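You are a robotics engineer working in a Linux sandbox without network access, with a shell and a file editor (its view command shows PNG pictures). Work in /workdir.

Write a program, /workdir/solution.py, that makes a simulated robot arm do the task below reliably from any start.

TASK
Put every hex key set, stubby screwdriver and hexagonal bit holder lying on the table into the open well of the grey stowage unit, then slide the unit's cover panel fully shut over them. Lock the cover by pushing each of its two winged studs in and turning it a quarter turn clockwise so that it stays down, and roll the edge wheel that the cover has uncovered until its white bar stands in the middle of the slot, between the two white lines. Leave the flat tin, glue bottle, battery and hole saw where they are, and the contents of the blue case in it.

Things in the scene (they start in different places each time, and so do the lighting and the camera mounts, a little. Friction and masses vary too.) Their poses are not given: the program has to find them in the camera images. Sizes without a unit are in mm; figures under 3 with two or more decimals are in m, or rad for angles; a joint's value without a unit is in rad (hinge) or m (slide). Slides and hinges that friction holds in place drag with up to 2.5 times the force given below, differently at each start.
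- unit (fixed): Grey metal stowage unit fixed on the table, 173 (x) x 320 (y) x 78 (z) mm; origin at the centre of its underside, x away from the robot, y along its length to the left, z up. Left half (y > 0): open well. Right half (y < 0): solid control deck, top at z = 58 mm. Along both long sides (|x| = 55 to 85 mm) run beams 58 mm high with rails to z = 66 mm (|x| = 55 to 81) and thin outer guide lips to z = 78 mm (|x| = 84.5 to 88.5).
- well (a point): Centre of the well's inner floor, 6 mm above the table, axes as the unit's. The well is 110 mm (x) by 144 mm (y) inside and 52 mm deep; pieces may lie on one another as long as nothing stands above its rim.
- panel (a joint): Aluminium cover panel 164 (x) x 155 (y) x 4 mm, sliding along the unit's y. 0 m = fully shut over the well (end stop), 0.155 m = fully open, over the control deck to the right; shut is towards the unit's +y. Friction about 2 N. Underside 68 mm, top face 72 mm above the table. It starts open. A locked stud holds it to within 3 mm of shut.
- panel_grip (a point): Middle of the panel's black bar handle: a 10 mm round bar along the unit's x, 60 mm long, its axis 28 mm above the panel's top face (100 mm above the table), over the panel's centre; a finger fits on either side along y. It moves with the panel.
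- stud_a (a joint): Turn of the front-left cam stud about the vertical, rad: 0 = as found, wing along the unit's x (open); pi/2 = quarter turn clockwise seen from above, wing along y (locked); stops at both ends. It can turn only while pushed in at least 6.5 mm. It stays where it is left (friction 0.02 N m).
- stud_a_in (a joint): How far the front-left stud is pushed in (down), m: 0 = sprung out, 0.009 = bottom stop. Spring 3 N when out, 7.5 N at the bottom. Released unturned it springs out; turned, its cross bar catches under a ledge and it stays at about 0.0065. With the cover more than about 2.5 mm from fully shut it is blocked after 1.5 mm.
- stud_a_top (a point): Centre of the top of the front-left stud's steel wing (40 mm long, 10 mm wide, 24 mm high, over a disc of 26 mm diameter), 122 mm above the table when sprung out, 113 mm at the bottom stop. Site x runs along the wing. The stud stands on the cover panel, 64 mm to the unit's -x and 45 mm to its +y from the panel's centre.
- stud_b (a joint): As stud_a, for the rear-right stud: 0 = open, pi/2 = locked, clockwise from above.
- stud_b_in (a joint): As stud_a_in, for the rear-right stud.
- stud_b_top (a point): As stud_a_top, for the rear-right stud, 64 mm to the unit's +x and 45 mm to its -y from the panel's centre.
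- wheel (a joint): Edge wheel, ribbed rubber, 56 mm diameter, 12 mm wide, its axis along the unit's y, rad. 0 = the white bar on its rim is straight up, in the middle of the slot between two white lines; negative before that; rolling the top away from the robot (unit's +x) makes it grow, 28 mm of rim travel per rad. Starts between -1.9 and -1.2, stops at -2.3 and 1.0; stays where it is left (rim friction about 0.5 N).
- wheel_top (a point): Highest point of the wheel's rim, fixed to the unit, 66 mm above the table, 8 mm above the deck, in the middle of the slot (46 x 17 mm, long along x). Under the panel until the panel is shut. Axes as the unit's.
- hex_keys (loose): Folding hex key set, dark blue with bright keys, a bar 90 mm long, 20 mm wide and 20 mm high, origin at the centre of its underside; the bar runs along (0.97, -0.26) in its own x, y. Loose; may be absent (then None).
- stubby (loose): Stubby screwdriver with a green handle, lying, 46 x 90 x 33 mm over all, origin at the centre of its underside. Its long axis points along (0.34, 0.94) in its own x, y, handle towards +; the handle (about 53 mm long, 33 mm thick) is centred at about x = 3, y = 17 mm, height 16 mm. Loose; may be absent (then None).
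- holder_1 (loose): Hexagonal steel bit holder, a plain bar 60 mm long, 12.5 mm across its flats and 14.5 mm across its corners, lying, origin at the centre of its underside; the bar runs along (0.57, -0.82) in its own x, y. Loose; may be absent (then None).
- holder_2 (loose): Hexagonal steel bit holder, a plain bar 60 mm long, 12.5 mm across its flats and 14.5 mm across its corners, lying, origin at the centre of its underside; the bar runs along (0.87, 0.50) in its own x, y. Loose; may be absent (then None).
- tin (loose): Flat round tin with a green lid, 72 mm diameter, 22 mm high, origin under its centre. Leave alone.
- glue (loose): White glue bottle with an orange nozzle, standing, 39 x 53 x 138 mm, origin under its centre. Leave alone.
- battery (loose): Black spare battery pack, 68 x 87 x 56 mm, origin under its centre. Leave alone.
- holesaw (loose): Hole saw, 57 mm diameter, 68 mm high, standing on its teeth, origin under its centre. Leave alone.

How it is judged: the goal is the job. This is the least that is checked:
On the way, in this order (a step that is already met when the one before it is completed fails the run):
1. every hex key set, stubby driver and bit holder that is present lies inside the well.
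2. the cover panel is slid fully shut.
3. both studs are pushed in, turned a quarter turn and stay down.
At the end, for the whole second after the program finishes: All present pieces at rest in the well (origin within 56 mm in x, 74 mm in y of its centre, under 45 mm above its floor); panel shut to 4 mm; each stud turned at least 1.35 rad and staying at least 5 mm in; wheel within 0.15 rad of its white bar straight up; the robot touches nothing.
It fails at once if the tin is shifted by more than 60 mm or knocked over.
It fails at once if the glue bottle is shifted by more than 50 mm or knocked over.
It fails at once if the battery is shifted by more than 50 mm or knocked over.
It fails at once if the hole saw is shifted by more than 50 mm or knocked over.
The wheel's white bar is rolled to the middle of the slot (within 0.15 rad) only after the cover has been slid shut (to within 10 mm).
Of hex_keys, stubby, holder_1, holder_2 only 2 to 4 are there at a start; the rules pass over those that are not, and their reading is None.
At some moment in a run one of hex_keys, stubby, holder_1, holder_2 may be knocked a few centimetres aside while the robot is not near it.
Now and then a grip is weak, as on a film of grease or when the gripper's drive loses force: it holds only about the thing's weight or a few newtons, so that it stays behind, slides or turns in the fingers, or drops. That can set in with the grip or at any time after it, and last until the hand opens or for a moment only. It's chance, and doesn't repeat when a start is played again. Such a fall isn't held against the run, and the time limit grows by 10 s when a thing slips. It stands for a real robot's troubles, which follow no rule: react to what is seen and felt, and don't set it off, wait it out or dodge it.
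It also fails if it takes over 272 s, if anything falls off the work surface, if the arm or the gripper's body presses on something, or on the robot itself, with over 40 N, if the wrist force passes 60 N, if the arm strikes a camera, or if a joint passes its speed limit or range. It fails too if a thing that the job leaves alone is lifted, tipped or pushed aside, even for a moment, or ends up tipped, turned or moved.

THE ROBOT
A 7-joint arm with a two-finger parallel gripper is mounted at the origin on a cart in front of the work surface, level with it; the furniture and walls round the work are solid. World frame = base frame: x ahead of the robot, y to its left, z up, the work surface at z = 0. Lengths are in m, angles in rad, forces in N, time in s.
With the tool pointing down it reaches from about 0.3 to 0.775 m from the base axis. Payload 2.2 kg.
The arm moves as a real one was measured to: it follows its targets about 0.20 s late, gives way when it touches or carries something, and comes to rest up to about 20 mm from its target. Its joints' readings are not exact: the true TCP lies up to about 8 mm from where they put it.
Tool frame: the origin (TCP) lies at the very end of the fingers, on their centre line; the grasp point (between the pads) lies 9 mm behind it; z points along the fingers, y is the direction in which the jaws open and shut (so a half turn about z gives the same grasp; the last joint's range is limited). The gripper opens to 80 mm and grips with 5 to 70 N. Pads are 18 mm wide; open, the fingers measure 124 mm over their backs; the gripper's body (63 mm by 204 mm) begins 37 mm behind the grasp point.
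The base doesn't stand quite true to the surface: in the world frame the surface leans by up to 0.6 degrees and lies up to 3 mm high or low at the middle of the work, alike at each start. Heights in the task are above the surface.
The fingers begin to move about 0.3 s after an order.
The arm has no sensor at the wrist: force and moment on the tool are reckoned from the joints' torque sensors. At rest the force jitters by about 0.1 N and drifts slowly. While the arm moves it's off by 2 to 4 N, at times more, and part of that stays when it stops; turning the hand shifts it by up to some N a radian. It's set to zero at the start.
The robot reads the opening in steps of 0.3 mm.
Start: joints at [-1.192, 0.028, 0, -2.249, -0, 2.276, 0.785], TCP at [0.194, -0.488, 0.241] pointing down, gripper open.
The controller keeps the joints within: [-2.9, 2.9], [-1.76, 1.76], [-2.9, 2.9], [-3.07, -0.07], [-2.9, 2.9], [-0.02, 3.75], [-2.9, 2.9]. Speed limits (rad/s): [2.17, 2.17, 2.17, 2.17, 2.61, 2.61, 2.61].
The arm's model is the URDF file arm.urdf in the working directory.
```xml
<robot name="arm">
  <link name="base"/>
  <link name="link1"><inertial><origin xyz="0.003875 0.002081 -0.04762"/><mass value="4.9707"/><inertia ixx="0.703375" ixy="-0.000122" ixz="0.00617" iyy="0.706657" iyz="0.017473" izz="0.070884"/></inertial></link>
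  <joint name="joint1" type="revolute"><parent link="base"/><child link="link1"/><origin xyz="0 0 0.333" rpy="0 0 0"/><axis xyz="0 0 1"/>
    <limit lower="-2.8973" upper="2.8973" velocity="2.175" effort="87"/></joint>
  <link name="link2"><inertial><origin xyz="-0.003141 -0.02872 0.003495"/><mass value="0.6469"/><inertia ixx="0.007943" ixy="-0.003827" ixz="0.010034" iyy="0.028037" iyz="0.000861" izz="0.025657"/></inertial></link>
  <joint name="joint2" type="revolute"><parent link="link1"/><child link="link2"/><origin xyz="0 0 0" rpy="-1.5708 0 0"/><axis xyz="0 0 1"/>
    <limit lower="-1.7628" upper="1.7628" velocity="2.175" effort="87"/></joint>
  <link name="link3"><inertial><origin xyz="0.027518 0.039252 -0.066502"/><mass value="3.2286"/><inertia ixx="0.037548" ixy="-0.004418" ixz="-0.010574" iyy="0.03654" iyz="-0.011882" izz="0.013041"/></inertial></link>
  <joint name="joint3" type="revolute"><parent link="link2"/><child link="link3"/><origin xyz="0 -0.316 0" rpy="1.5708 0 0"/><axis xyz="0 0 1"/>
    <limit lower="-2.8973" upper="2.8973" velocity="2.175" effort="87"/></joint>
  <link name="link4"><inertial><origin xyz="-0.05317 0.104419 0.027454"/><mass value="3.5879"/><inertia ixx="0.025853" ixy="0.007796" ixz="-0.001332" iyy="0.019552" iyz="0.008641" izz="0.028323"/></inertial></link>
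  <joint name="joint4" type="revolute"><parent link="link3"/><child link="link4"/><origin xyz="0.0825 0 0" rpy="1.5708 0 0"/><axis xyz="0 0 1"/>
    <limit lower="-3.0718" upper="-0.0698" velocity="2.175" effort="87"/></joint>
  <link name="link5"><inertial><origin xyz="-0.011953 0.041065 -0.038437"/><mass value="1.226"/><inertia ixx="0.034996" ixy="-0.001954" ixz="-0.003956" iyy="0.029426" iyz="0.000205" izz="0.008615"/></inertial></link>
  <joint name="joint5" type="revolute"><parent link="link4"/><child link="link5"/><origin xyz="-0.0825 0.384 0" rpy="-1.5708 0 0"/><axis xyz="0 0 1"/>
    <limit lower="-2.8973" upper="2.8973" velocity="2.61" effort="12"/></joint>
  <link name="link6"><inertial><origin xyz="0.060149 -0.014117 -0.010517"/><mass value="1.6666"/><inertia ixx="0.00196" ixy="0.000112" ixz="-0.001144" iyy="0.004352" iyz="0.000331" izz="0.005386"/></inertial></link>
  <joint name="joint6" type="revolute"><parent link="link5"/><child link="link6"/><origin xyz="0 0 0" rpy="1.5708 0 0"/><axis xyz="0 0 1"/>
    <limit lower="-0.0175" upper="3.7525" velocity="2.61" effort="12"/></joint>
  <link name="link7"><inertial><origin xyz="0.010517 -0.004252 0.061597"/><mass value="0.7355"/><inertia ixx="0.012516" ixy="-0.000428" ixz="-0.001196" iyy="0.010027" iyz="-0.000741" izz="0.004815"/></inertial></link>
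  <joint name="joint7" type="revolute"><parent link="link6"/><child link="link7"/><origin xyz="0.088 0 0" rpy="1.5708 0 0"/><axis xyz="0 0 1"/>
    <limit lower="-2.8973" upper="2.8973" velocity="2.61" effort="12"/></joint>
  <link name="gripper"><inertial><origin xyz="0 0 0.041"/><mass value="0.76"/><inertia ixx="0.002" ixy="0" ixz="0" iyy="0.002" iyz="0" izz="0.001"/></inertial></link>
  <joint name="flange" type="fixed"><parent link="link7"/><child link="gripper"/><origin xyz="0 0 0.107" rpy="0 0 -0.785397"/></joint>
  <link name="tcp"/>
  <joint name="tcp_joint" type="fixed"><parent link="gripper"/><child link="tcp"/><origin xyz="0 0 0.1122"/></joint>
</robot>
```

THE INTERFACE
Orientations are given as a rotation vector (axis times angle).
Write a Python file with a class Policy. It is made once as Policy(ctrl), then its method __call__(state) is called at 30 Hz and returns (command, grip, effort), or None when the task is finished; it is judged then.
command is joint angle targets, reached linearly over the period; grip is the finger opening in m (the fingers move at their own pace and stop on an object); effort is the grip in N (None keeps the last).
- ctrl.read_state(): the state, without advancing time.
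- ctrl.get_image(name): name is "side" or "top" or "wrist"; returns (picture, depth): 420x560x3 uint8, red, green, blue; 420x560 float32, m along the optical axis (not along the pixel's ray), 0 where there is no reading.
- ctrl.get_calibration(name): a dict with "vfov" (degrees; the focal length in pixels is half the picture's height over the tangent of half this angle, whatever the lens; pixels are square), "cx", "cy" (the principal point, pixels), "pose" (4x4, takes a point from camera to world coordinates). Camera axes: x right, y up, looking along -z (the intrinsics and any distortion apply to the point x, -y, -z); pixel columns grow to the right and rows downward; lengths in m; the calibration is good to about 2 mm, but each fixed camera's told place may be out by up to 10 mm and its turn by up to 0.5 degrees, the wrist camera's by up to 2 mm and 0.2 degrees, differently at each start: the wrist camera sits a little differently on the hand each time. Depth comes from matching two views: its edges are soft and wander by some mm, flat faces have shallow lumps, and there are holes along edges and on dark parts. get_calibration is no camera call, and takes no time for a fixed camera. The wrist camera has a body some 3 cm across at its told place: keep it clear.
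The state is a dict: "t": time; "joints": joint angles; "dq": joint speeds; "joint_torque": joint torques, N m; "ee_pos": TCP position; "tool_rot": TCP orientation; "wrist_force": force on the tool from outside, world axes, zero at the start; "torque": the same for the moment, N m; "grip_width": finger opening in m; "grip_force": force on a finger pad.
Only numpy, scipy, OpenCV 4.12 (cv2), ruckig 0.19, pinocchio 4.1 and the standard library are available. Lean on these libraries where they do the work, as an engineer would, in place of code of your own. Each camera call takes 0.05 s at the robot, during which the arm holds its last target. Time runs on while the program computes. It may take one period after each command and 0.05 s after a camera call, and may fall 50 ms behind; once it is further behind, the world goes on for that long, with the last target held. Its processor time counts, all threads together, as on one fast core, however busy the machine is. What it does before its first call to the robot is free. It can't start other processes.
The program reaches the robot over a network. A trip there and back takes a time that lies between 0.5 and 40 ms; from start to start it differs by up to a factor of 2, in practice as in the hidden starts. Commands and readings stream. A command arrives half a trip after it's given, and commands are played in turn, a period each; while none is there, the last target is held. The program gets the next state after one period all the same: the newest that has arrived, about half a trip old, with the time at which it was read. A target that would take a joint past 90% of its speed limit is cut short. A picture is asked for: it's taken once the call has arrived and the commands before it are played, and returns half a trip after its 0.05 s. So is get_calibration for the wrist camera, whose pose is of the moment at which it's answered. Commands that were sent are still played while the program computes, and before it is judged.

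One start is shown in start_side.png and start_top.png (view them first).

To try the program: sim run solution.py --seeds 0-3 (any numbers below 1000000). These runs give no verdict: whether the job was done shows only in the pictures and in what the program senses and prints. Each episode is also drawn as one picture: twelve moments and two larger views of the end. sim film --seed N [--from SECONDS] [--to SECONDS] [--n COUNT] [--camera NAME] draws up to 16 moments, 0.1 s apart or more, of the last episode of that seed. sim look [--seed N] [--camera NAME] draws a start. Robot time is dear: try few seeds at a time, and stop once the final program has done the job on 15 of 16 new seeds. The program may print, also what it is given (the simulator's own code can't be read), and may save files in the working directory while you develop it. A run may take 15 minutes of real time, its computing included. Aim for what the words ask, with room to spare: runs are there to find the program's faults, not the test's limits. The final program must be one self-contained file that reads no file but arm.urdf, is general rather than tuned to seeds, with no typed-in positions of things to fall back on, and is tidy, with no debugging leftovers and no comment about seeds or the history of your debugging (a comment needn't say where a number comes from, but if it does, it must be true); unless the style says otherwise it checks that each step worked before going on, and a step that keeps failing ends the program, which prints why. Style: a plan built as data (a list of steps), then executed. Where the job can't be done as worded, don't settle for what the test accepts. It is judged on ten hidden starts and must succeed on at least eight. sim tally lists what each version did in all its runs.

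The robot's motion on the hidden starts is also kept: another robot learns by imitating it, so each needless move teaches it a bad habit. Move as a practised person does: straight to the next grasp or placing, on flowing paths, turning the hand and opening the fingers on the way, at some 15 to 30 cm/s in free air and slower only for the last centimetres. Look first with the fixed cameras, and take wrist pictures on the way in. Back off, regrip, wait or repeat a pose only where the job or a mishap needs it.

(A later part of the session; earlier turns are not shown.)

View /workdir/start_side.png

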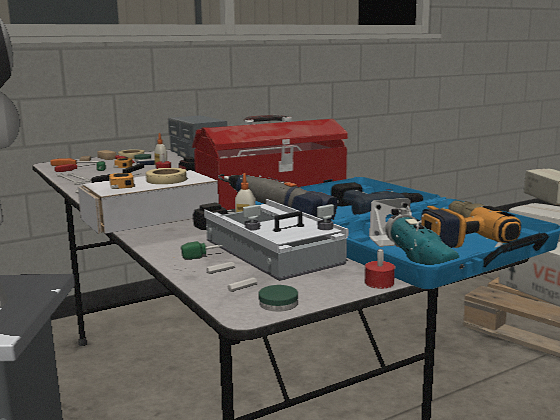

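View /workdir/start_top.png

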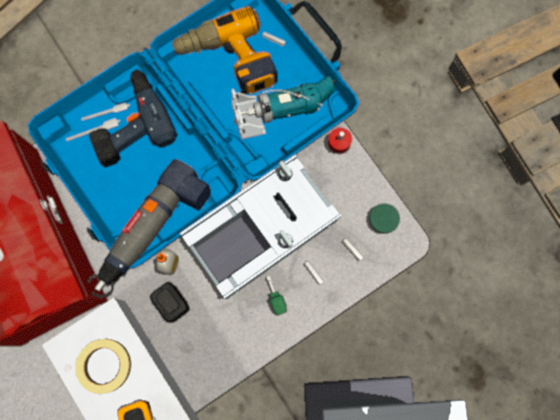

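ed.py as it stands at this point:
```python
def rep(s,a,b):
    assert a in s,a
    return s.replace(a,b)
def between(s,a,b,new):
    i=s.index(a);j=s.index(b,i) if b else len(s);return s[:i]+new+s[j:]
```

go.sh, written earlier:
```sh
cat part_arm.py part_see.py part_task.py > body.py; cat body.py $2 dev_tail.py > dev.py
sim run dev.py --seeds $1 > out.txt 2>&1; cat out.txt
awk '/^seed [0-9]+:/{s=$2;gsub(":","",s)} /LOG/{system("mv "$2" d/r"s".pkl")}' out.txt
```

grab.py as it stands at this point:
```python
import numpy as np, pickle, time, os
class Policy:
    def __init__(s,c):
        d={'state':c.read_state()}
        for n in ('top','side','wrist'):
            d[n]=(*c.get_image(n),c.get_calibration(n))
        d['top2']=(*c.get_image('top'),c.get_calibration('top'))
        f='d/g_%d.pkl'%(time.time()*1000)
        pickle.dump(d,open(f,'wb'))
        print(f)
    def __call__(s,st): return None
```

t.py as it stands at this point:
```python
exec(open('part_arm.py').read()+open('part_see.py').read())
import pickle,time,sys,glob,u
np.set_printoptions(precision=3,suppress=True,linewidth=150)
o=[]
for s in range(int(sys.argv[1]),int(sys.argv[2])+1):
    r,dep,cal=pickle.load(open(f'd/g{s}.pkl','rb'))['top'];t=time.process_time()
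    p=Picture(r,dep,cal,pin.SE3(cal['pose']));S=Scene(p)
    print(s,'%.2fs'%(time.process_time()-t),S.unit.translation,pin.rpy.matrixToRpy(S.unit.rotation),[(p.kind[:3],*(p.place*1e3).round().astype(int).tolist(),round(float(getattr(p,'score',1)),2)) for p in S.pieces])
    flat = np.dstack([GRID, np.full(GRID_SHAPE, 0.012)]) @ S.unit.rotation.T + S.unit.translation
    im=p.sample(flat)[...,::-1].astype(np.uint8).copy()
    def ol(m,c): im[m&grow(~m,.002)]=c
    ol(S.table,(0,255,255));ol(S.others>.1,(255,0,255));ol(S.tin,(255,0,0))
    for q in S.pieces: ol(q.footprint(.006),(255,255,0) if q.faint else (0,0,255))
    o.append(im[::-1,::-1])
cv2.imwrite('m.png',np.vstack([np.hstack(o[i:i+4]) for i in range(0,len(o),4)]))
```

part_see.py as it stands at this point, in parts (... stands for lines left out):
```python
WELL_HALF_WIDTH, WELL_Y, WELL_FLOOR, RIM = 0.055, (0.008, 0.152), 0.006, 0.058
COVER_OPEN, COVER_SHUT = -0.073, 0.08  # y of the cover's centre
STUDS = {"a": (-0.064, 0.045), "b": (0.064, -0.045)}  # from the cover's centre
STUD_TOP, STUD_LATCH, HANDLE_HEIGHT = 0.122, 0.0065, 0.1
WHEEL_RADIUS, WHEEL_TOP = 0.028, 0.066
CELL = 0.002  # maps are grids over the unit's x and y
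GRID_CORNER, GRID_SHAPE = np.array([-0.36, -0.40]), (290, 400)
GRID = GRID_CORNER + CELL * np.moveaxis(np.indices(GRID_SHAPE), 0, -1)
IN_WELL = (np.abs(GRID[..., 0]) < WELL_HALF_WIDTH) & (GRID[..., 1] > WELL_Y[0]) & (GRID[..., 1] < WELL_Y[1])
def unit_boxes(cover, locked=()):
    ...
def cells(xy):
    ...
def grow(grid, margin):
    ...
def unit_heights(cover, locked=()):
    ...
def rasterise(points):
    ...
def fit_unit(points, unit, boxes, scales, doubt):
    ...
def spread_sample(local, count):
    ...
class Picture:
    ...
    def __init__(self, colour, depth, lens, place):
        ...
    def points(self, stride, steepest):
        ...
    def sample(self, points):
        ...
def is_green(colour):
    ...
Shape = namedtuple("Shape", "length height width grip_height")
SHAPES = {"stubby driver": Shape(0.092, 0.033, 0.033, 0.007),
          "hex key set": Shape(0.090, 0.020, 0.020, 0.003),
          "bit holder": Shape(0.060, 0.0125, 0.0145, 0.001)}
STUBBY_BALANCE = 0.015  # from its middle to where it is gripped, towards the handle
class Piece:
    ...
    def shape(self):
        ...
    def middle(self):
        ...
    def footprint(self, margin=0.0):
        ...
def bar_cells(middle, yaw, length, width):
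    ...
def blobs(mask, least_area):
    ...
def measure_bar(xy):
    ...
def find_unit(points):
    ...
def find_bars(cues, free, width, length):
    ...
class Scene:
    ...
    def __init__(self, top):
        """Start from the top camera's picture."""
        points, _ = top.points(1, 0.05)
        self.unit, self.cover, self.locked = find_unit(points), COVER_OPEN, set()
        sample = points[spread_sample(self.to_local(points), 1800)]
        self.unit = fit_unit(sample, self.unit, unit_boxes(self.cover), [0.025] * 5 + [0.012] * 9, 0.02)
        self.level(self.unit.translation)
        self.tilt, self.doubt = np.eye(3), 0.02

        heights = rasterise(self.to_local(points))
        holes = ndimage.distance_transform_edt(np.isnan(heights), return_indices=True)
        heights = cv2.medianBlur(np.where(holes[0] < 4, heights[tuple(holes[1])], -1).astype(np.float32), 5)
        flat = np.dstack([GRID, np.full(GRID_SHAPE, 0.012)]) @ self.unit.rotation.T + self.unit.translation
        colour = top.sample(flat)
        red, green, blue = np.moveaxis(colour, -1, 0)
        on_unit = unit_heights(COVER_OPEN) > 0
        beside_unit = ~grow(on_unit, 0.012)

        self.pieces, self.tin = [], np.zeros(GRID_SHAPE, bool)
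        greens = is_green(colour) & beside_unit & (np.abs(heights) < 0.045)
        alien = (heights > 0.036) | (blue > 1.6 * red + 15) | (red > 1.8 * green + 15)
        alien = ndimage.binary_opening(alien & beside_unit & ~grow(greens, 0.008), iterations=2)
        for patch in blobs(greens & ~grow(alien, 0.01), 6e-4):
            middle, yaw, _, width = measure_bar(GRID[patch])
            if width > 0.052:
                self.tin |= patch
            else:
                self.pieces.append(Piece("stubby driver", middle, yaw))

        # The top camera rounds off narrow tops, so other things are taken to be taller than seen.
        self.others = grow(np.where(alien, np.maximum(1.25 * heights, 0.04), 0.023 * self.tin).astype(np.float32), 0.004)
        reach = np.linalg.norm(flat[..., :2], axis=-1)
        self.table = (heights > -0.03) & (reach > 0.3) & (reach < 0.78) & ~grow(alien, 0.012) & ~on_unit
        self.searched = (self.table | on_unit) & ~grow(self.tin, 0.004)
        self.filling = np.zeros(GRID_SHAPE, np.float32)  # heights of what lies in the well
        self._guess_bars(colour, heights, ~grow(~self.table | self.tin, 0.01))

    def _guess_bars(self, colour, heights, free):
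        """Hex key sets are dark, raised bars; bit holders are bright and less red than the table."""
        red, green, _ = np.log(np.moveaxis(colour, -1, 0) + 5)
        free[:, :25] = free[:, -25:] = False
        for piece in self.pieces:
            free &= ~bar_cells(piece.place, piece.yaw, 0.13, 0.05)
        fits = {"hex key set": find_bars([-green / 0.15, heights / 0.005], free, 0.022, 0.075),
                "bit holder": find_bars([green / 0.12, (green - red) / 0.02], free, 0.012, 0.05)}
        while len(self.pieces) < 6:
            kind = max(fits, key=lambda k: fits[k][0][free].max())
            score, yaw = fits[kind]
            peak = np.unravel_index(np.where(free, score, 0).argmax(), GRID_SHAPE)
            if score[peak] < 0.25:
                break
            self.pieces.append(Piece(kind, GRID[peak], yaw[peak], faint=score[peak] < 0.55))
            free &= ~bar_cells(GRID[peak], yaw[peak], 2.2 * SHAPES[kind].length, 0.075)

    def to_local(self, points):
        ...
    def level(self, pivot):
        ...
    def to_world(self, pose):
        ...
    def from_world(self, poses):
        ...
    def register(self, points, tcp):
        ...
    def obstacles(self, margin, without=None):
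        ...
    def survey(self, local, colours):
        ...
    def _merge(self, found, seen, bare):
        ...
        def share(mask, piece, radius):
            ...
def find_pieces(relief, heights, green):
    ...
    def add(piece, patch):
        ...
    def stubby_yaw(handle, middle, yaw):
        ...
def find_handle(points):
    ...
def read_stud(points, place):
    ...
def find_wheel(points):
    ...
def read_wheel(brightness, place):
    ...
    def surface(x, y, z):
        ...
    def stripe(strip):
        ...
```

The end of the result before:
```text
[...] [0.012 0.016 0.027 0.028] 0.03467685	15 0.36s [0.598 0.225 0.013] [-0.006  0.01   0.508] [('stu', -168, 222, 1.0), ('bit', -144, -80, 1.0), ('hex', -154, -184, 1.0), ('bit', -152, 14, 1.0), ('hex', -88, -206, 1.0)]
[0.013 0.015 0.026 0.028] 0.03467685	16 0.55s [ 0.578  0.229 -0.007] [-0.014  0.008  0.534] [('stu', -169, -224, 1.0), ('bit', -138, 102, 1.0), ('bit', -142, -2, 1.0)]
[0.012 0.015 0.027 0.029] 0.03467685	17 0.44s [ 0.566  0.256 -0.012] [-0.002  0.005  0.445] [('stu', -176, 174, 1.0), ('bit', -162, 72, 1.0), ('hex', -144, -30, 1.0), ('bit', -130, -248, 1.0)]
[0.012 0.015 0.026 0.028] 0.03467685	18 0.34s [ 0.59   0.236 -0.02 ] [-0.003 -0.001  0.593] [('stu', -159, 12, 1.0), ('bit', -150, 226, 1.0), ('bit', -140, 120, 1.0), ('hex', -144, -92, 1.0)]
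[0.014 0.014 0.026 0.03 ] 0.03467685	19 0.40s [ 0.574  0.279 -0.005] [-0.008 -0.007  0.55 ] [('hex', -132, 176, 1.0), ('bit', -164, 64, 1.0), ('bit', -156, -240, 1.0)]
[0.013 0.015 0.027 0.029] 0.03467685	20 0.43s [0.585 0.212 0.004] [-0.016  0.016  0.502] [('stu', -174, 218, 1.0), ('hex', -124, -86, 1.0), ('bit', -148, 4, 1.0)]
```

```bash
cd /workdir; export OMP_NUM_THREADS=1 OPENBLAS_NUM_THREADS=1; cat > grab.py <<'E'
import pickle, time
class Policy:
    def __init__(s,c):
        d={'top':(*c.get_image('top'),c.get_calibration('top'))}
        f='d/g_%d.pkl'%(time.time()*1e5);pickle.dump(d,open(f,'wb'));print(f)
    def __call__(s,st): return None
E
sim run grab.py --seeds 101-140 | grep -E "^seed.*ran|d/g_" | paste - - | awk '{gsub(":","",$2); system("mv "$NF" d/g"$2".pkl")}'
sed -e "s/exec(open('part_arm.py').read()+open('part_see.py').read())/exec(open('part_arm.py').read()+open('part_see.py').read().replace('< 0.25:','< 0.1:').replace('            free \&= ~bar_cells(GRID[peak]','            self.pieces[-1].score=score[peak]\\\\n            free \&= ~bar_cells(GRID[peak]'))/" -e "s/o.append(im\[::-1,::-1\])/o.append(im[::-1,::-1][90:260,30:380])/; s/o\[i:i+4\]/o[i:i+5]/; s/len(o),4)/len(o),5)/" t.py > t3.py; python3 t3.py 101 140 | sed 's/\[.*\] \[(/ [(/'
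```

View /workdir/m.png

```text
101 0.49s  [('bit', -150, 40, 0.84), ('hex', -158, 138, 0.68), ('hex', -182, 98, 0.18), ('bit', -92, -194, 0.13)]
102 0.39s  [('hex', -154, -218, 1.08), ('bit', -144, 198, 0.51), ('hex', -202, -258, 0.19), ('hex', -214, -34, 0.12)]
103 0.32s  [('bit', -164, -76, 1.05), ('hex', -148, 20, 0.82), ('bit', -84, -192, 0.15)]
104 0.35s  [('bit', -160, 80, 0.51), ('bit', -136, -234, 0.45), ('bit', -118, 164, 0.1), ('bit', -26, 190, 0.1)]
105 0.32s  [('stu', -179, -24, 1.0), ('bit', -156, -114, 0.83), ('hex', -148, 46, 0.19)]
106 0.34s  [('stu', -167, 80, 1.0), ('bit', -126, -128, 0.46), ('hex', -198, -112, 0.17), ('hex', -224, -32, 0.15)]
107 0.31s  [('stu', -185, -78, 1.0), ('bit', -130, 250, 1.47), ('bit', -146, 150, 1.45), ('bit', -206, 334, 0.12)]
108 0.32s  [('stu', -176, -103, 1.0), ('hex', -152, -194, 1.2), ('bit', -164, 116, 0.49), ('bit', -170, 6, 0.32), ('bit', -232, 290, 0.13), ('bit', -132, 76, 0.12)]
109 0.33s  [('stu', -171, 109, 1.0), ('bit', -156, 220, 0.77), ('bit', -150, -94, 0.57), ('bit', -78, -190, 0.2)]
110 0.36s  [('stu', -163, 161, 1.0), ('bit', -142, -146, 0.45), ('bit', -142, -84, 0.16)]
111 0.42s  [('hex', -130, -156, 0.45), ('bit', -138, -270, 0.31), ('hex', -214, -178, 0.18), ('hex', -158, 0, 0.17)]
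112 0.36s  [('stu', -172, -41, 1.0), ('hex', -168, 170, 1.01), ('bit', -150, -244, 0.74), ('hex', -108, 210, 0.14), ('hex', 72, -206, 0.12), ('hex', -212, -174, 0.12)]
113 0.37s  [('stu', -161, 1, 1.0), ('hex', -144, -188, 1.31), ('bit', -148, 120, 1.26), ('bit', -160, -88, 1.1), ('hex', -92, -214, 0.32), ('bit', -72, 294, 0.14)]
114 0.39s  [('stu', -161, -171, 1.0), ('hex', -168, 148, 1.04), ('bit', -140, -268, 1.04), ('bit', -146, -62, 1.0), ('hex', -132, 188, 0.19), ('hex', -242, -236, 0.15)]
115 0.38s  [('stu', -154, -197, 1.0), ('bit', -134, -88, 1.5), ('bit', -132, 26, 1.2), ('hex', -134, 220, 1.19), ('hex', -208, 22, 0.14)]
116 0.35s  [('stu', -185, 102, 1.0), ('bit', -146, 8, 1.42), ('hex', -136, -206, 0.89), ('hex', -198, -246, 0.15), ('bit', -160, 290, 0.12), ('hex', -224, -42, 0.11)]
117 0.37s  [('hex', -154, -166, 0.49), ('bit', -148, 36, 0.25), ('hex', -124, -214, 0.16), ('bit', -94, 230, 0.12), ('hex', -150, 272, 0.11), ('bit', -172, -284, 0.11)]
118 0.35s  [('stu', -161, 67, 1.0), ('bit', -162, -142, 0.81), ('bit', -156, -34, 0.71), ('bit', -96, 272, 0.12), ('hex', -152, 170, 0.12), ('hex', -222, -4, 0.1)]
119 0.38s  [('stu', -158, -91, 1.0), ('hex', -154, 10, 1.13), ('bit', -134, 224, 0.43), ('bit', -130, 108, 0.34), ('bit', -104, 312, 0.1)]
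120 0.52s  [('bit', -152, -126, 1.48), ('bit', -152, -24, 1.41), ('hex', -226, -18, 0.14)]
121 0.32s  [('hex', -144, -200, 0.5), ('bit', -148, 230, 0.36), ('bit', -144, -88, 0.34), ('hex', -10, 200, 0.14)]
122 0.32s  [('bit', -152, -126, 0.31), ('bit', -166, 80, 0.29), ('hex', -234, -16, 0.16), ('hex', -176, 306, 0.13)]
123 0.32s  [('stu', -164, -119, 1.0), ('bit', -128, 192, 1.07), ('bit', -122, 92, 0.53), ('hex', -206, 92, 0.38), ('hex', -182, -198, 0.16), ('bit', -108, 290, 0.12)]
124 0.38s  [('hex', -140, 172, 1.08), ('bit', -152, -136, 0.63), ('bit', -150, -36, 0.6), ('hex', -120, 300, 0.2), ('hex', -216, -12, 0.1), ('bit', -226, 254, 0.1)]
125 0.40s  [('stu', -169, 46, 1.0), ('bit', -138, -60, 1.47), ('bit', -156, 144, 1.46), ('hex', -120, -270, 1.13), ('hex', 94, -240, 0.18), ('bit', -190, 276, 0.1)]
126 0.40s  [('stu', -175, 207, 1.0), ('hex', -172, 110, 0.85), ('bit', -156, 2, 0.66), ('bit', -92, -186, 0.15), ('hex', -122, 138, 0.15), ('bit', -214, 290, 0.12)]
127 0.36s  [('stu', -180, -233, 1.0), ('hex', -130, -116, 0.64), ('bit', -158, 90, 0.41), ('bit', -122, 194, 0.37), ('hex', -196, -122, 0.29), ('hex', -94, 346, 0.15)]
128 0.39s  [('stu', -177, 124, 1.0), ('hex', -160, 20, 1.14), ('bit', -158, 216, 0.54), ('bit', -86, -194, 0.27), ('bit', -96, 322, 0.11), ('bit', -194, -104, 0.1)]
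129 0.35s  [('stu', -163, -179, 1.0), ('bit', -160, 142, 1.03), ('hex', -130, 248, 0.76), ('hex', -88, 288, 0.14), ('bit', -134, 296, 0.12)]
130 0.41s  [('stu', -178, 27, 1.0), ('bit', -162, -180, 0.78), ('bit', -146, 134, 0.72)]
131 0.41s  [('bit', -138, 36, 1.41), ('bit', -126, -172, 1.3), ('hex', -154, 144, 0.69), ('hex', -122, 290, 0.17), ('bit', 84, -200, 0.11)]
132 0.34s  [('stu', -165, 196, 1.0), ('bit', -164, -16, 1.02), ('bit', -154, -228, 0.93), ('hex', -164, -106, 0.7), ('bit', -250, 148, 0.11), ('bit', -120, 288, 0.1)]
133 0.38s  [('stu', -160, 15, 1.0), ('bit', -166, -188, 1.19), ('bit', -122, 130, 0.49), ('hex', -192, 116, 0.32), ('hex', -38, 230, 0.15)]
134 0.37s  [('stu', -169, 116, 1.0), ('bit', -154, -210, 1.25), ('bit', -84, -192, 0.14), ('bit', -232, 286, 0.11), ('bit', -200, 72, 0.1)]
135 0.34s  [('stu', -168, 114, 1.0), ('bit', -128, -88, 0.47), ('hex', -196, -48, 0.17), ('bit', -238, 242, 0.11), ('bit', -134, 158, 0.11)]
136 0.32s  [('bit', -146, -84, 1.44), ('bit', -142, 14, 1.27), ('hex', -140, 120, 0.9), ('hex', -222, -124, 0.1), ('bit', -236, 244, 0.1)]
137 0.35s  [('stu', -159, -122, 1.0), ('bit', -142, 94, 1.5), ('bit', -146, -16, 1.5), ('hex', -150, 200, 1.11), ('hex', -224, -18, 0.19), ('hex', -158, 324, 0.13)]
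138 0.30s  [('stu', -178, -46, 1.0), ('hex', -170, 168, 0.84), ('bit', -158, -244, 0.5), ('hex', -126, 128, 0.24), ('hex', -152, 22, 0.15), ('bit', -224, 284, 0.13)]
139 0.36s  [('stu', -179, -195, 1.0), ('bit', -144, -86, 0.58), ('hex', -134, 14, 0.49)]
140 0.32s  [('stu', -168, 136, 1.0), ('hex', -146, -172, 1.24), ('bit', -138, -72, 0.46), ('bit', -148, 236, 0.38), ('hex', 20, 212, 0.2)]
```

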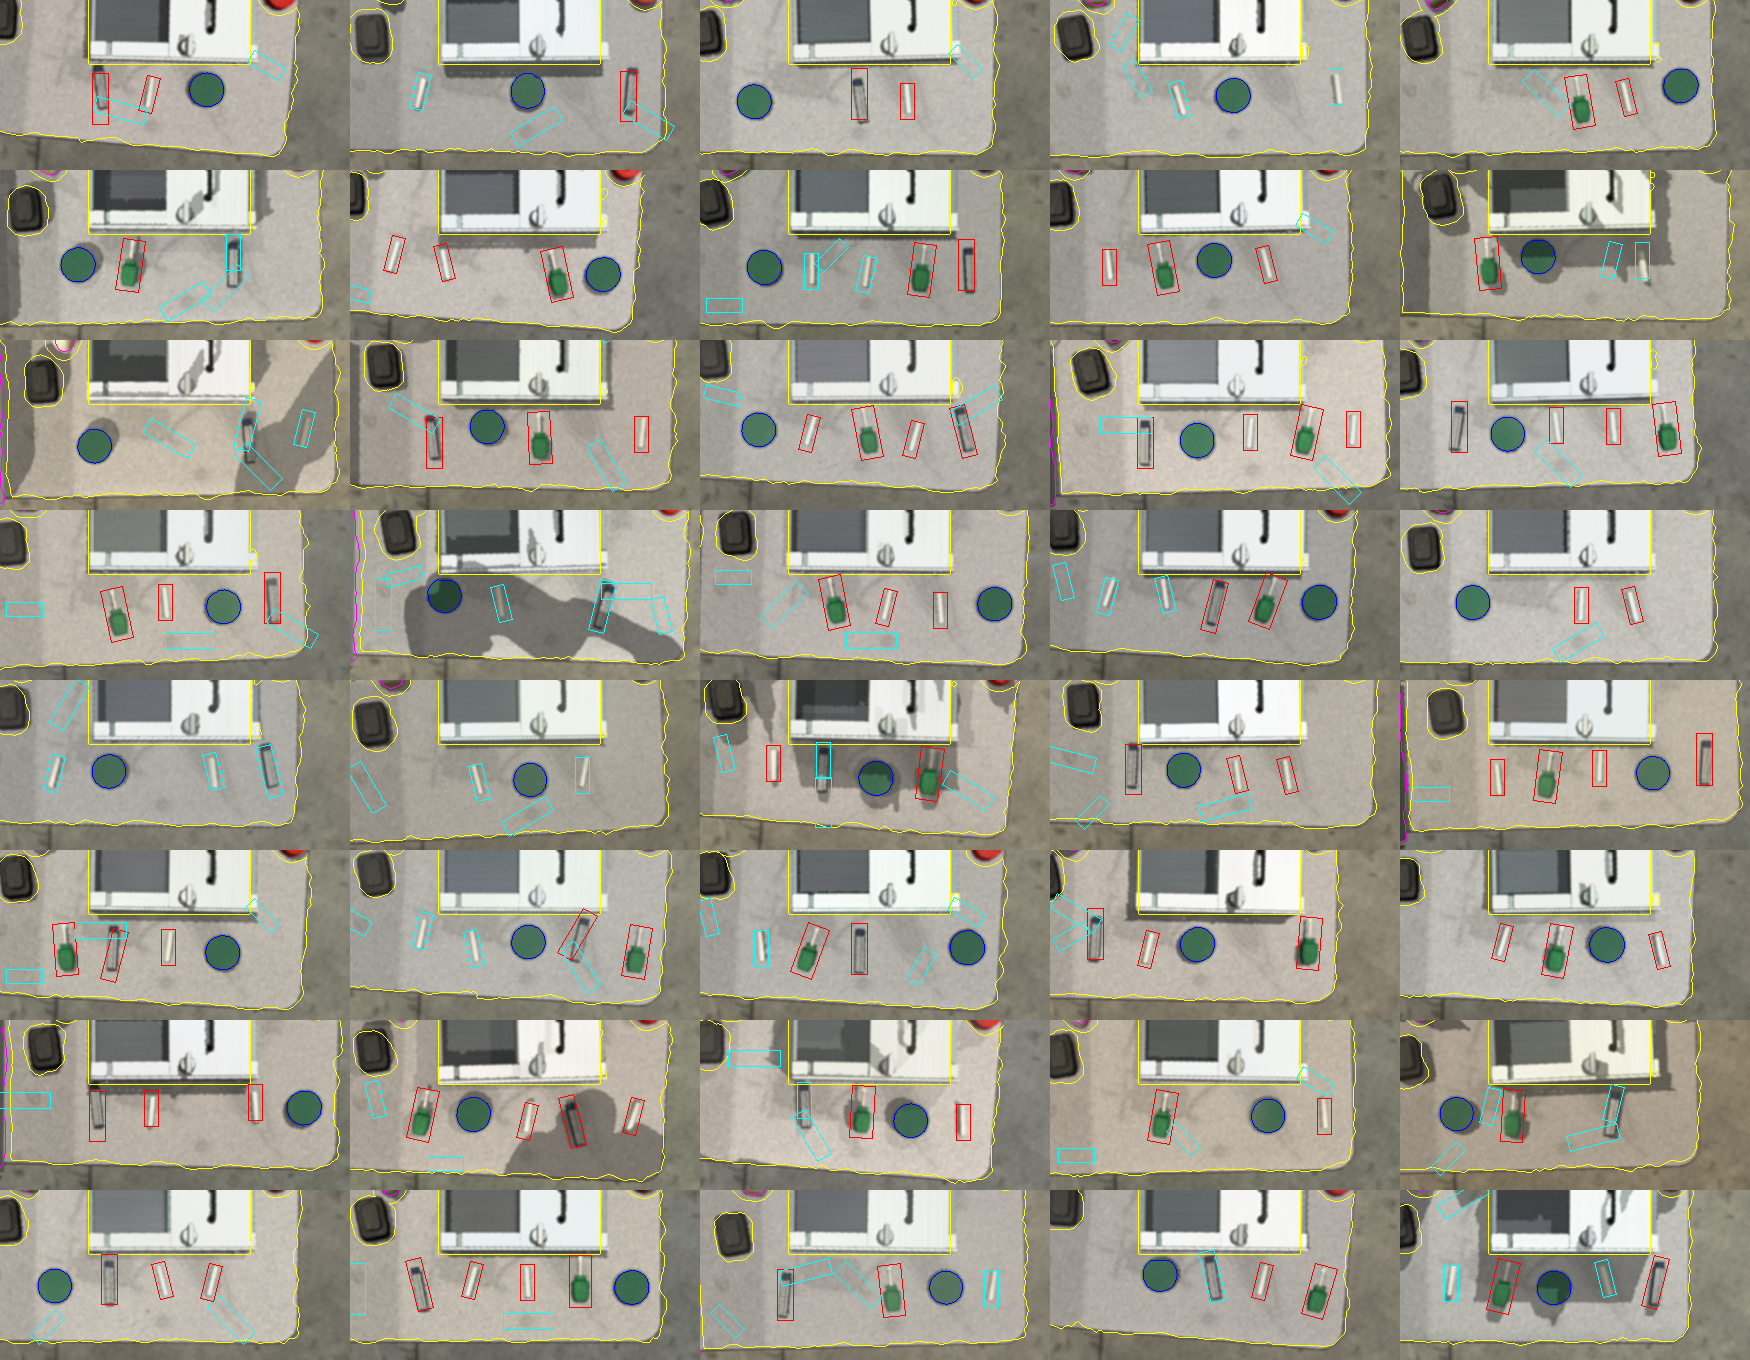

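```bash
cd /workdir; export OMP_NUM_THREADS=1 OPENBLAS_NUM_THREADS=1; python3 - <<'E'
from ed import *
s=open('part_see.py').read()
s=rep(s,"(green - red) / 0.02]","(green - red) / 0.012]")
s=rep(s,"        while len(self.pieces) < 6:\n","        for _ in range(3):  # one hex key set and two bit holders at most\n")
s=rep(s,"score[peak] < 0.25:","score[peak] < 0.22:").replace("faint=score[peak] < 0.55","faint=score[peak] < 0.42")
s=rep(s,"        self._guess_bars(colour, heights, ~grow(~self.table | self.tin, 0.01))","""        eye = self.to_local(top.place.translation)
        hidden = on_unit[cells(GRID + (eye[:2] - GRID) * RIM / eye[2])]
        self._guess_bars(colour, heights, ~grow(~self.table | self.tin | hidden, 0.01))""")
open('part_see.py','w').write(s)
E
sed -i "s/'< 0.25:'/'< 0.22:'/" t3.py; (python3 t3.py 101 140; python3 t3.py 1 20) | python3 -c "
import sys,re
for l in sys.stdin:
    w=[m for m in re.findall(r\"\('(\w+)', (-?\d+), (-?\d+), ([\d.]+)\)\",l) if .17<float(m[3])<.55]
    if w: print(l.split()[0],w)"
cat > inj.py <<'E'

_P0=Policy
class Policy(_P0):
    """development only: lets go of the piece at a random moment of the carry"""
    def __init__(s,c):
        super().__init__(c);s.rng=np.random.default_rng();s.drops=0;s.when=None;s.until=-1
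    def __call__(s,st):
        r=super().__call__(st)
        if r is None: return r
        if s.load and s.when is None and s.drops<3: s.when=st['t']+s.rng.uniform(.05,1.1)
        if s.load and s.when and st['t']>s.when and s.until<s.when:
            s.until=st['t']+.12;s.drops+=1;s.w=st['grip_width']+.006
        if not s.load:
            if s.when and s.until>s.when: print('INJECTED drop at',s.here())
            s.when=None
        if st['t']<s.until: return r[0],s.w,r[2]
        return r
E
sh go.sh 30-33 inj.py | grep -vE "load tip|released|turned|on wheel|rolled|LOG|printed|stud . |pushed|wheel \[" | cut -c1-170
```

```text
101 [('hex', '-182', '98', '0.18')]
102 [('hex', '-202', '-258', '0.19')]
105 [('hex', '-148', '46', '0.19')]
106 [('bit', '-126', '-128', '0.49')]
108 [('bit', '-170', '6', '0.53')]
110 [('bit', '-144', '-84', '0.18')]
111 [('bit', '-158', '-268', '0.5'), ('hex', '-130', '-156', '0.45'), ('hex', '-214', '-178', '0.18')]
117 [('hex', '-154', '-166', '0.49'), ('bit', '-148', '36', '0.41')]
121 [('hex', '-144', '-200', '0.5')]
122 [('bit', '-152', '-126', '0.52'), ('bit', '-166', '80', '0.48')]
123 [('hex', '-206', '92', '0.38')]
133 [('hex', '-196', '114', '0.32')]
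135 [('bit', '-128', '-88', '0.5')]
138 [('hex', '-126', '128', '0.24')]
139 [('hex', '-134', '14', '0.49')]
5 [('hex', '-220', '-20', '0.22')]
seed 30: ran (16.91 s, 1.05 s of it while the program computed)
  peaks (forces smoothed over 0.04 s; joint_speed as a share of its limit): {'wrist_N': 2.74, 'joint_speed': 0.72}
    4.1 grasp ('stubby driver', array([-0.1587, -0.2894]), 0.16, 0.0) [-0.1587 -0.2894  0.007   0.1613  0.    ] 0.065
    5.3 closed 0.032 [-0.     -0.0001 -0.0002] [-2.2499 -2.2636  1.0283]
    The stubby driver: it slipped out of the fingers
    INJECTED drop at [-0.1564 -0.2854  0.0548]
    Try 1 to stow the stubby driver: it does not lie in the well
    7.3 grasp ('stubby driver', array([-0.1675, -0.2639]), 0.09, 0.0) [-0.1675 -0.2639  0.007   0.0886  0.    ] 0.065
    8.5 closed 0.032 [-0.0005 -0.0004 -0.0003] [-1.7384 -1.8094  2.1968]
    The stubby driver: it slipped out of the fingers
    INJECTED drop at [-0.0522  0.0157  0.1418]
    Try 2 to stow the stubby driver: it does not lie in the well
    12.0 grasp ('stubby driver', array([-0.0638, -0.0664]), 0.2, 0.074) [-0.07   -0.0671  0.1182  0.3491  0.44  ] 0.065
    Try 3 to stow the stubby driver: there is no room to grip it
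    13.0 grasp ('stubby driver', array([-0.0646, -0.0656]), 0.21, 0.074) [-0.0708 -0.0664  0.1182  0.3628  0.44  ] 0.065
    Try 4 to stow the stubby driver: there is no room to grip it
    13.9 grasp ('stubby driver', array([-0.0659, -0.0663]), 0.18, 0.074) [-0.0721 -0.0669  0.1182  0.3291  0.44  ] 0.065
    Try 5 to stow the stubby driver: there is no room to grip it
    14.7 grasp ('stubby driver', array([-0.0657, -0.066 ]), 0.17, 0.074) [-0.0719 -0.0666  0.1182  0.3242  0.44  ] 0.065
    Try 6 to stow the stubby driver: there is no room to grip it
    Stopped: could not stow the stubby driver in 6 tries
seed 31: ran (69.83 s, 0.88 s of it while the program computed)
  peaks (forces smoothed over 0.04 s; joint_speed as a share of its limit): {'wrist_N': 21.66, 'joint_speed': 0.7}
    4.1 grasp ('bit holder', array([-0.15  , -0.2662]), -0.07, 0.0) [-0.15   -0.2662  0.0015 -0.0682  0.    ] 0.0465
    5.3 closed 0.0128 [0.0005 0.0001 0.0006] [-4.0371  1.0496  0.7014]
    The bit holder: it slipped out of the fingers
    INJECTED drop at [-0.0837 -0.1225  0.1354]
    Try 1 to stow the bit holder: it does not lie in the well
    9.3 grasp ('bit holder', array([-0.1015, -0.2205]), -1.47, 0.0) [-0.1015 -0.2205  0.0015 -1.4659  0.    ] 0.0465
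    10.6 closed 0.0128 [-0.0003 -0.0001 -0.0003] [-0.7576  1.321  -0.4444]
    The bit holder: it slipped out of the fingers
    INJECTED drop at [-0.0383 -0.0473  0.1362]
    Try 2 to stow the bit holder: it does not lie in the well
    14.1 grasp ('bit holder', array([-0.0457, -0.0765]), -1.18, 0.072) [-0.0508 -0.0651  0.0902  2.1079  0.28  ] 0.0465
    Try 3 to stow the bit holder: there is no room to grip it
    16.8 grasp ('bit holder', array([-0.0446, -0.0741]), -1.18, 0.072) [-0.0484 -0.0648  0.081  -1.0297  0.    ] 0.0465
    20.2 closed 0.0105 [-0.0003 -0.0002 -0.0001] [-0.9603  0.396  -0.7709]
    The bit holder: it slipped out of the fingers
    INJECTED drop at [-0.0349 -0.0255  0.1441]
    Try 4 to stow the bit holder: it does not lie in the well
    23.2 grasp ('bit holder', array([-0.0668, -0.0788]), 0.57, 0.076) [-0.0737 -0.0833  0.0798  0.5698  0.2   ] 0.0465
    24.4 closed 0.0128 [-0.0003  0.0001 -0.0002] [-5.0996  1.5363  1.1034]
    25.8 release [-0.0045  0.056   0.031   0.      0.    ]
    27.4 new area 820
    28.5 grasp ('hex key set', array([-0.1421, -0.1612]), 0.02, 0.0) [-0.1412 -0.1612  0.003   0.024   0.1   ] 0.052
    29.7 closed 0.0196 [ 0.0002  0.0003 -0.0001] [-5.2922  1.1092  0.2453]
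    31.7 release [0.0002 0.077  0.031  0.     0.    ]
    33.3 new area 1644
    34.1 grasp ('bit holder', array([-0.137, -0.062]), 0.01, 0.0) [-0.1345 -0.062   0.004   0.0098  0.28  ] 0.0465
    35.4 closed 0.0128 [0.0005 0.0001 0.0003] [-5.4448  2.3274 -1.5915]
    36.9 release [0.0018 0.044  0.034  0.     0.    ]
    38.7 new area 832
    39.5 grasp ('stubby driver', array([-0.1561,  0.1418]), 0.28, 0.0) [-0.1552  0.142   0.007   0.2821  0.1   ] 0.065
    41.2 closed 0.032 [ 0.      0.0003 -0.0001] [-5.5427  0.3818 -1.9838]
    42.8 release [-0.015  0.107  0.031  0.     0.   ]
    44.5 new area 1960
    46.0 handle 0.0095 [-0.0004 -0.0715  0.0912] -0.0716
    47.7 slid 0.1558 -6.4327
    Done.
seed 32: ran (36.86 s, 1.16 s of it while the program computed)
  peaks (forces smoothed over 0.04 s; joint_speed as a share of its limit): {'wrist_N': 2.15, 'joint_speed': 0.66}
    5.1 grasp ('bit holder', array([-0.1504,  0.0581]), -0.28, 0.0) [-0.1487  0.0576  0.0033 -0.2848  0.2   ] 0.0465
    6.3 closed 0.0128 [ 0.0003  0.0004 -0.0001] [ 1.8639 -0.2501  0.1732]
    The bit holder: it slipped out of the fingers
    INJECTED drop at [-0.1313  0.0575  0.0974]
    Try 1 to stow the bit holder: it does not lie in the well
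    9.3 grasp ('bit holder', array([-0.1648,  0.064 ]), -0.25, 0.0) [-0.1631  0.0636  0.0033 -0.2535  0.2   ] 0.0465
    10.6 closed 0.0128 [ 0.0001  0.0002 -0.0002] [ 2.7423  0.3786 -0.1222]
    11.9 release [0.0012 0.056  0.031  0.     0.    ]
    The bit holder: it slipped out of the fingers
    INJECTED drop at [0.0023 0.0529 0.0933]
    13.3 new area 772
    14.6 grasp ('bit holder', array([-0.1452,  0.1627]), -0.19, 0.0) [-0.1435  0.1624  0.0033 -0.1938  0.2   ] 0.0465
    15.9 closed 0.0128 [0.0002 0.0003 0.0002] [ 2.2144  0.5569 -0.3307]
    17.2 release [0.0012 0.068  0.031  0.     0.    ]
    The bit holder: it slipped out of the fingers
    INJECTED drop at [-0.0177  0.0748  0.093 ]
    18.3 new area 0
    Try 1 to stow the bit holder: it does not lie in the well
    21.2 look again ('bit holder', array([0.0198, 0.2473]), 1.38, 0.03)
    22.7 grasp ('bit holder', array([0.0227, 0.2577]), -1.53, 0.029) [0.0225 0.2695 0.0948 1.4622 0.2   ] 0.0465
    Try 2 to stow the bit holder: there is no room to grip it
    24.2 look again ('bit holder', array([0.0227, 0.2577]), -1.53, 0.029)
    25.8 grasp ('bit holder', array([0.0202, 0.2532]), 1.48, 0.029) [0.0212 0.2641 0.094  1.4789 0.1   ] 0.0465
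    Try 3 to stow the bit holder: there is no room to grip it
    27.2 look again ('bit holder', array([0.0202, 0.2532]), 1.48, 0.029)
    28.9 grasp ('bit holder', array([0.0216, 0.2506]), 1.46, 0.024) [0.0216 0.2506 0.0972 1.4641 0.    ] 0.0465
    Try 4 to stow the bit holder: there is no room to grip it
    30.4 look again ('bit holder', array([0.0216, 0.2506]), 1.46, 0.024)
    32.0 grasp ('bit holder', array([0.0208, 0.2537]), 1.51, 0.026) [0.0214 0.2646 0.0945 1.5096 0.1   ] 0.0465
    Try 5 to stow the bit holder: there is no room to grip it
    33.5 look again ('bit holder', array([0.0208, 0.2537]), 1.51, 0.026)
    35.2 grasp ('bit holder', array([0.0212, 0.2543]), 1.54, 0.027) [0.0216 0.2661 0.0968 1.5388 0.2   ] 0.0465
    Try 6 to stow the bit holder: there is no room to grip it
    Stopped: could not stow the bit holder in 6 tries
seed 33: ran (14.39 s, 0.94 s of it while the program computed)
  peaks (forces smoothed over 0.04 s; joint_speed as a share of its limit): {'wrist_N': 3.14, 'joint_speed': 0.29}
    4.2 grasp ('hex key set', array([-0.1551, -0.2056]), 0.06, 0.0) [-0.1551 -0.2056  0.003   0.0632  0.    ] 0.052
    5.5 closed 0.0196 [ 0.      0.     -0.0002] [-2.0317 -0.9156  0.9806]
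    The hex key set: it slipped out of the fingers
    INJECTED drop at [-0.1058 -0.114   0.1384]
    Try 1 to stow the hex key set: it does not lie in the well
    8.3 grasp ('hex key set', array([-0.1322, -0.1647]), 0.05, 0.0) [-0.1322 -0.1647  0.023   0.0543  0.    ] 0.052
    Try 2 to stow the hex key set: there is no room to grip it
    9.3 grasp ('hex key set', array([-0.1322, -0.1649]), 0.06, 0.0) [-0.1322 -0.1649  0.023   0.0592  0.    ] 0.052
    Try 3 to stow the hex key set: there is no room to grip it
    10.2 grasp ('hex key set', array([-0.1329, -0.1651]), 0.06, 0.0) [-0.1329 -0.1651  0.023   0.0571  0.    ] 0.052
    Try 4 to stow the hex key set: there is no room to grip it
    11.2 grasp ('hex key set', array([-0.132 , -0.1648]), 0.05, 0.0) [-0.132  -0.1648  0.023   0.0546  0.    ] 0.052
    Try 5 to stow the hex key set: there is no room to grip it
    12.1 grasp ('hex key set', array([-0.1321, -0.1647]), 0.06, 0.0) [-0.1321 -0.1647  0.023   0.0575  0.    ] 0.052
    Try 6 to stow the hex key set: there is no room to grip it
    Stopped: could not stow the hex key set in 6 tries
seed 30 drawn, picture: /workdir/pics/film_76_30.png
seed 31 drawn, picture: /workdir/pics/film_76_31.png
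seed 32 drawn, picture: /workdir/pics/film_76_32.png
seed 33 drawn, picture: /workdir/pics/film_76_33.png
4 run
```

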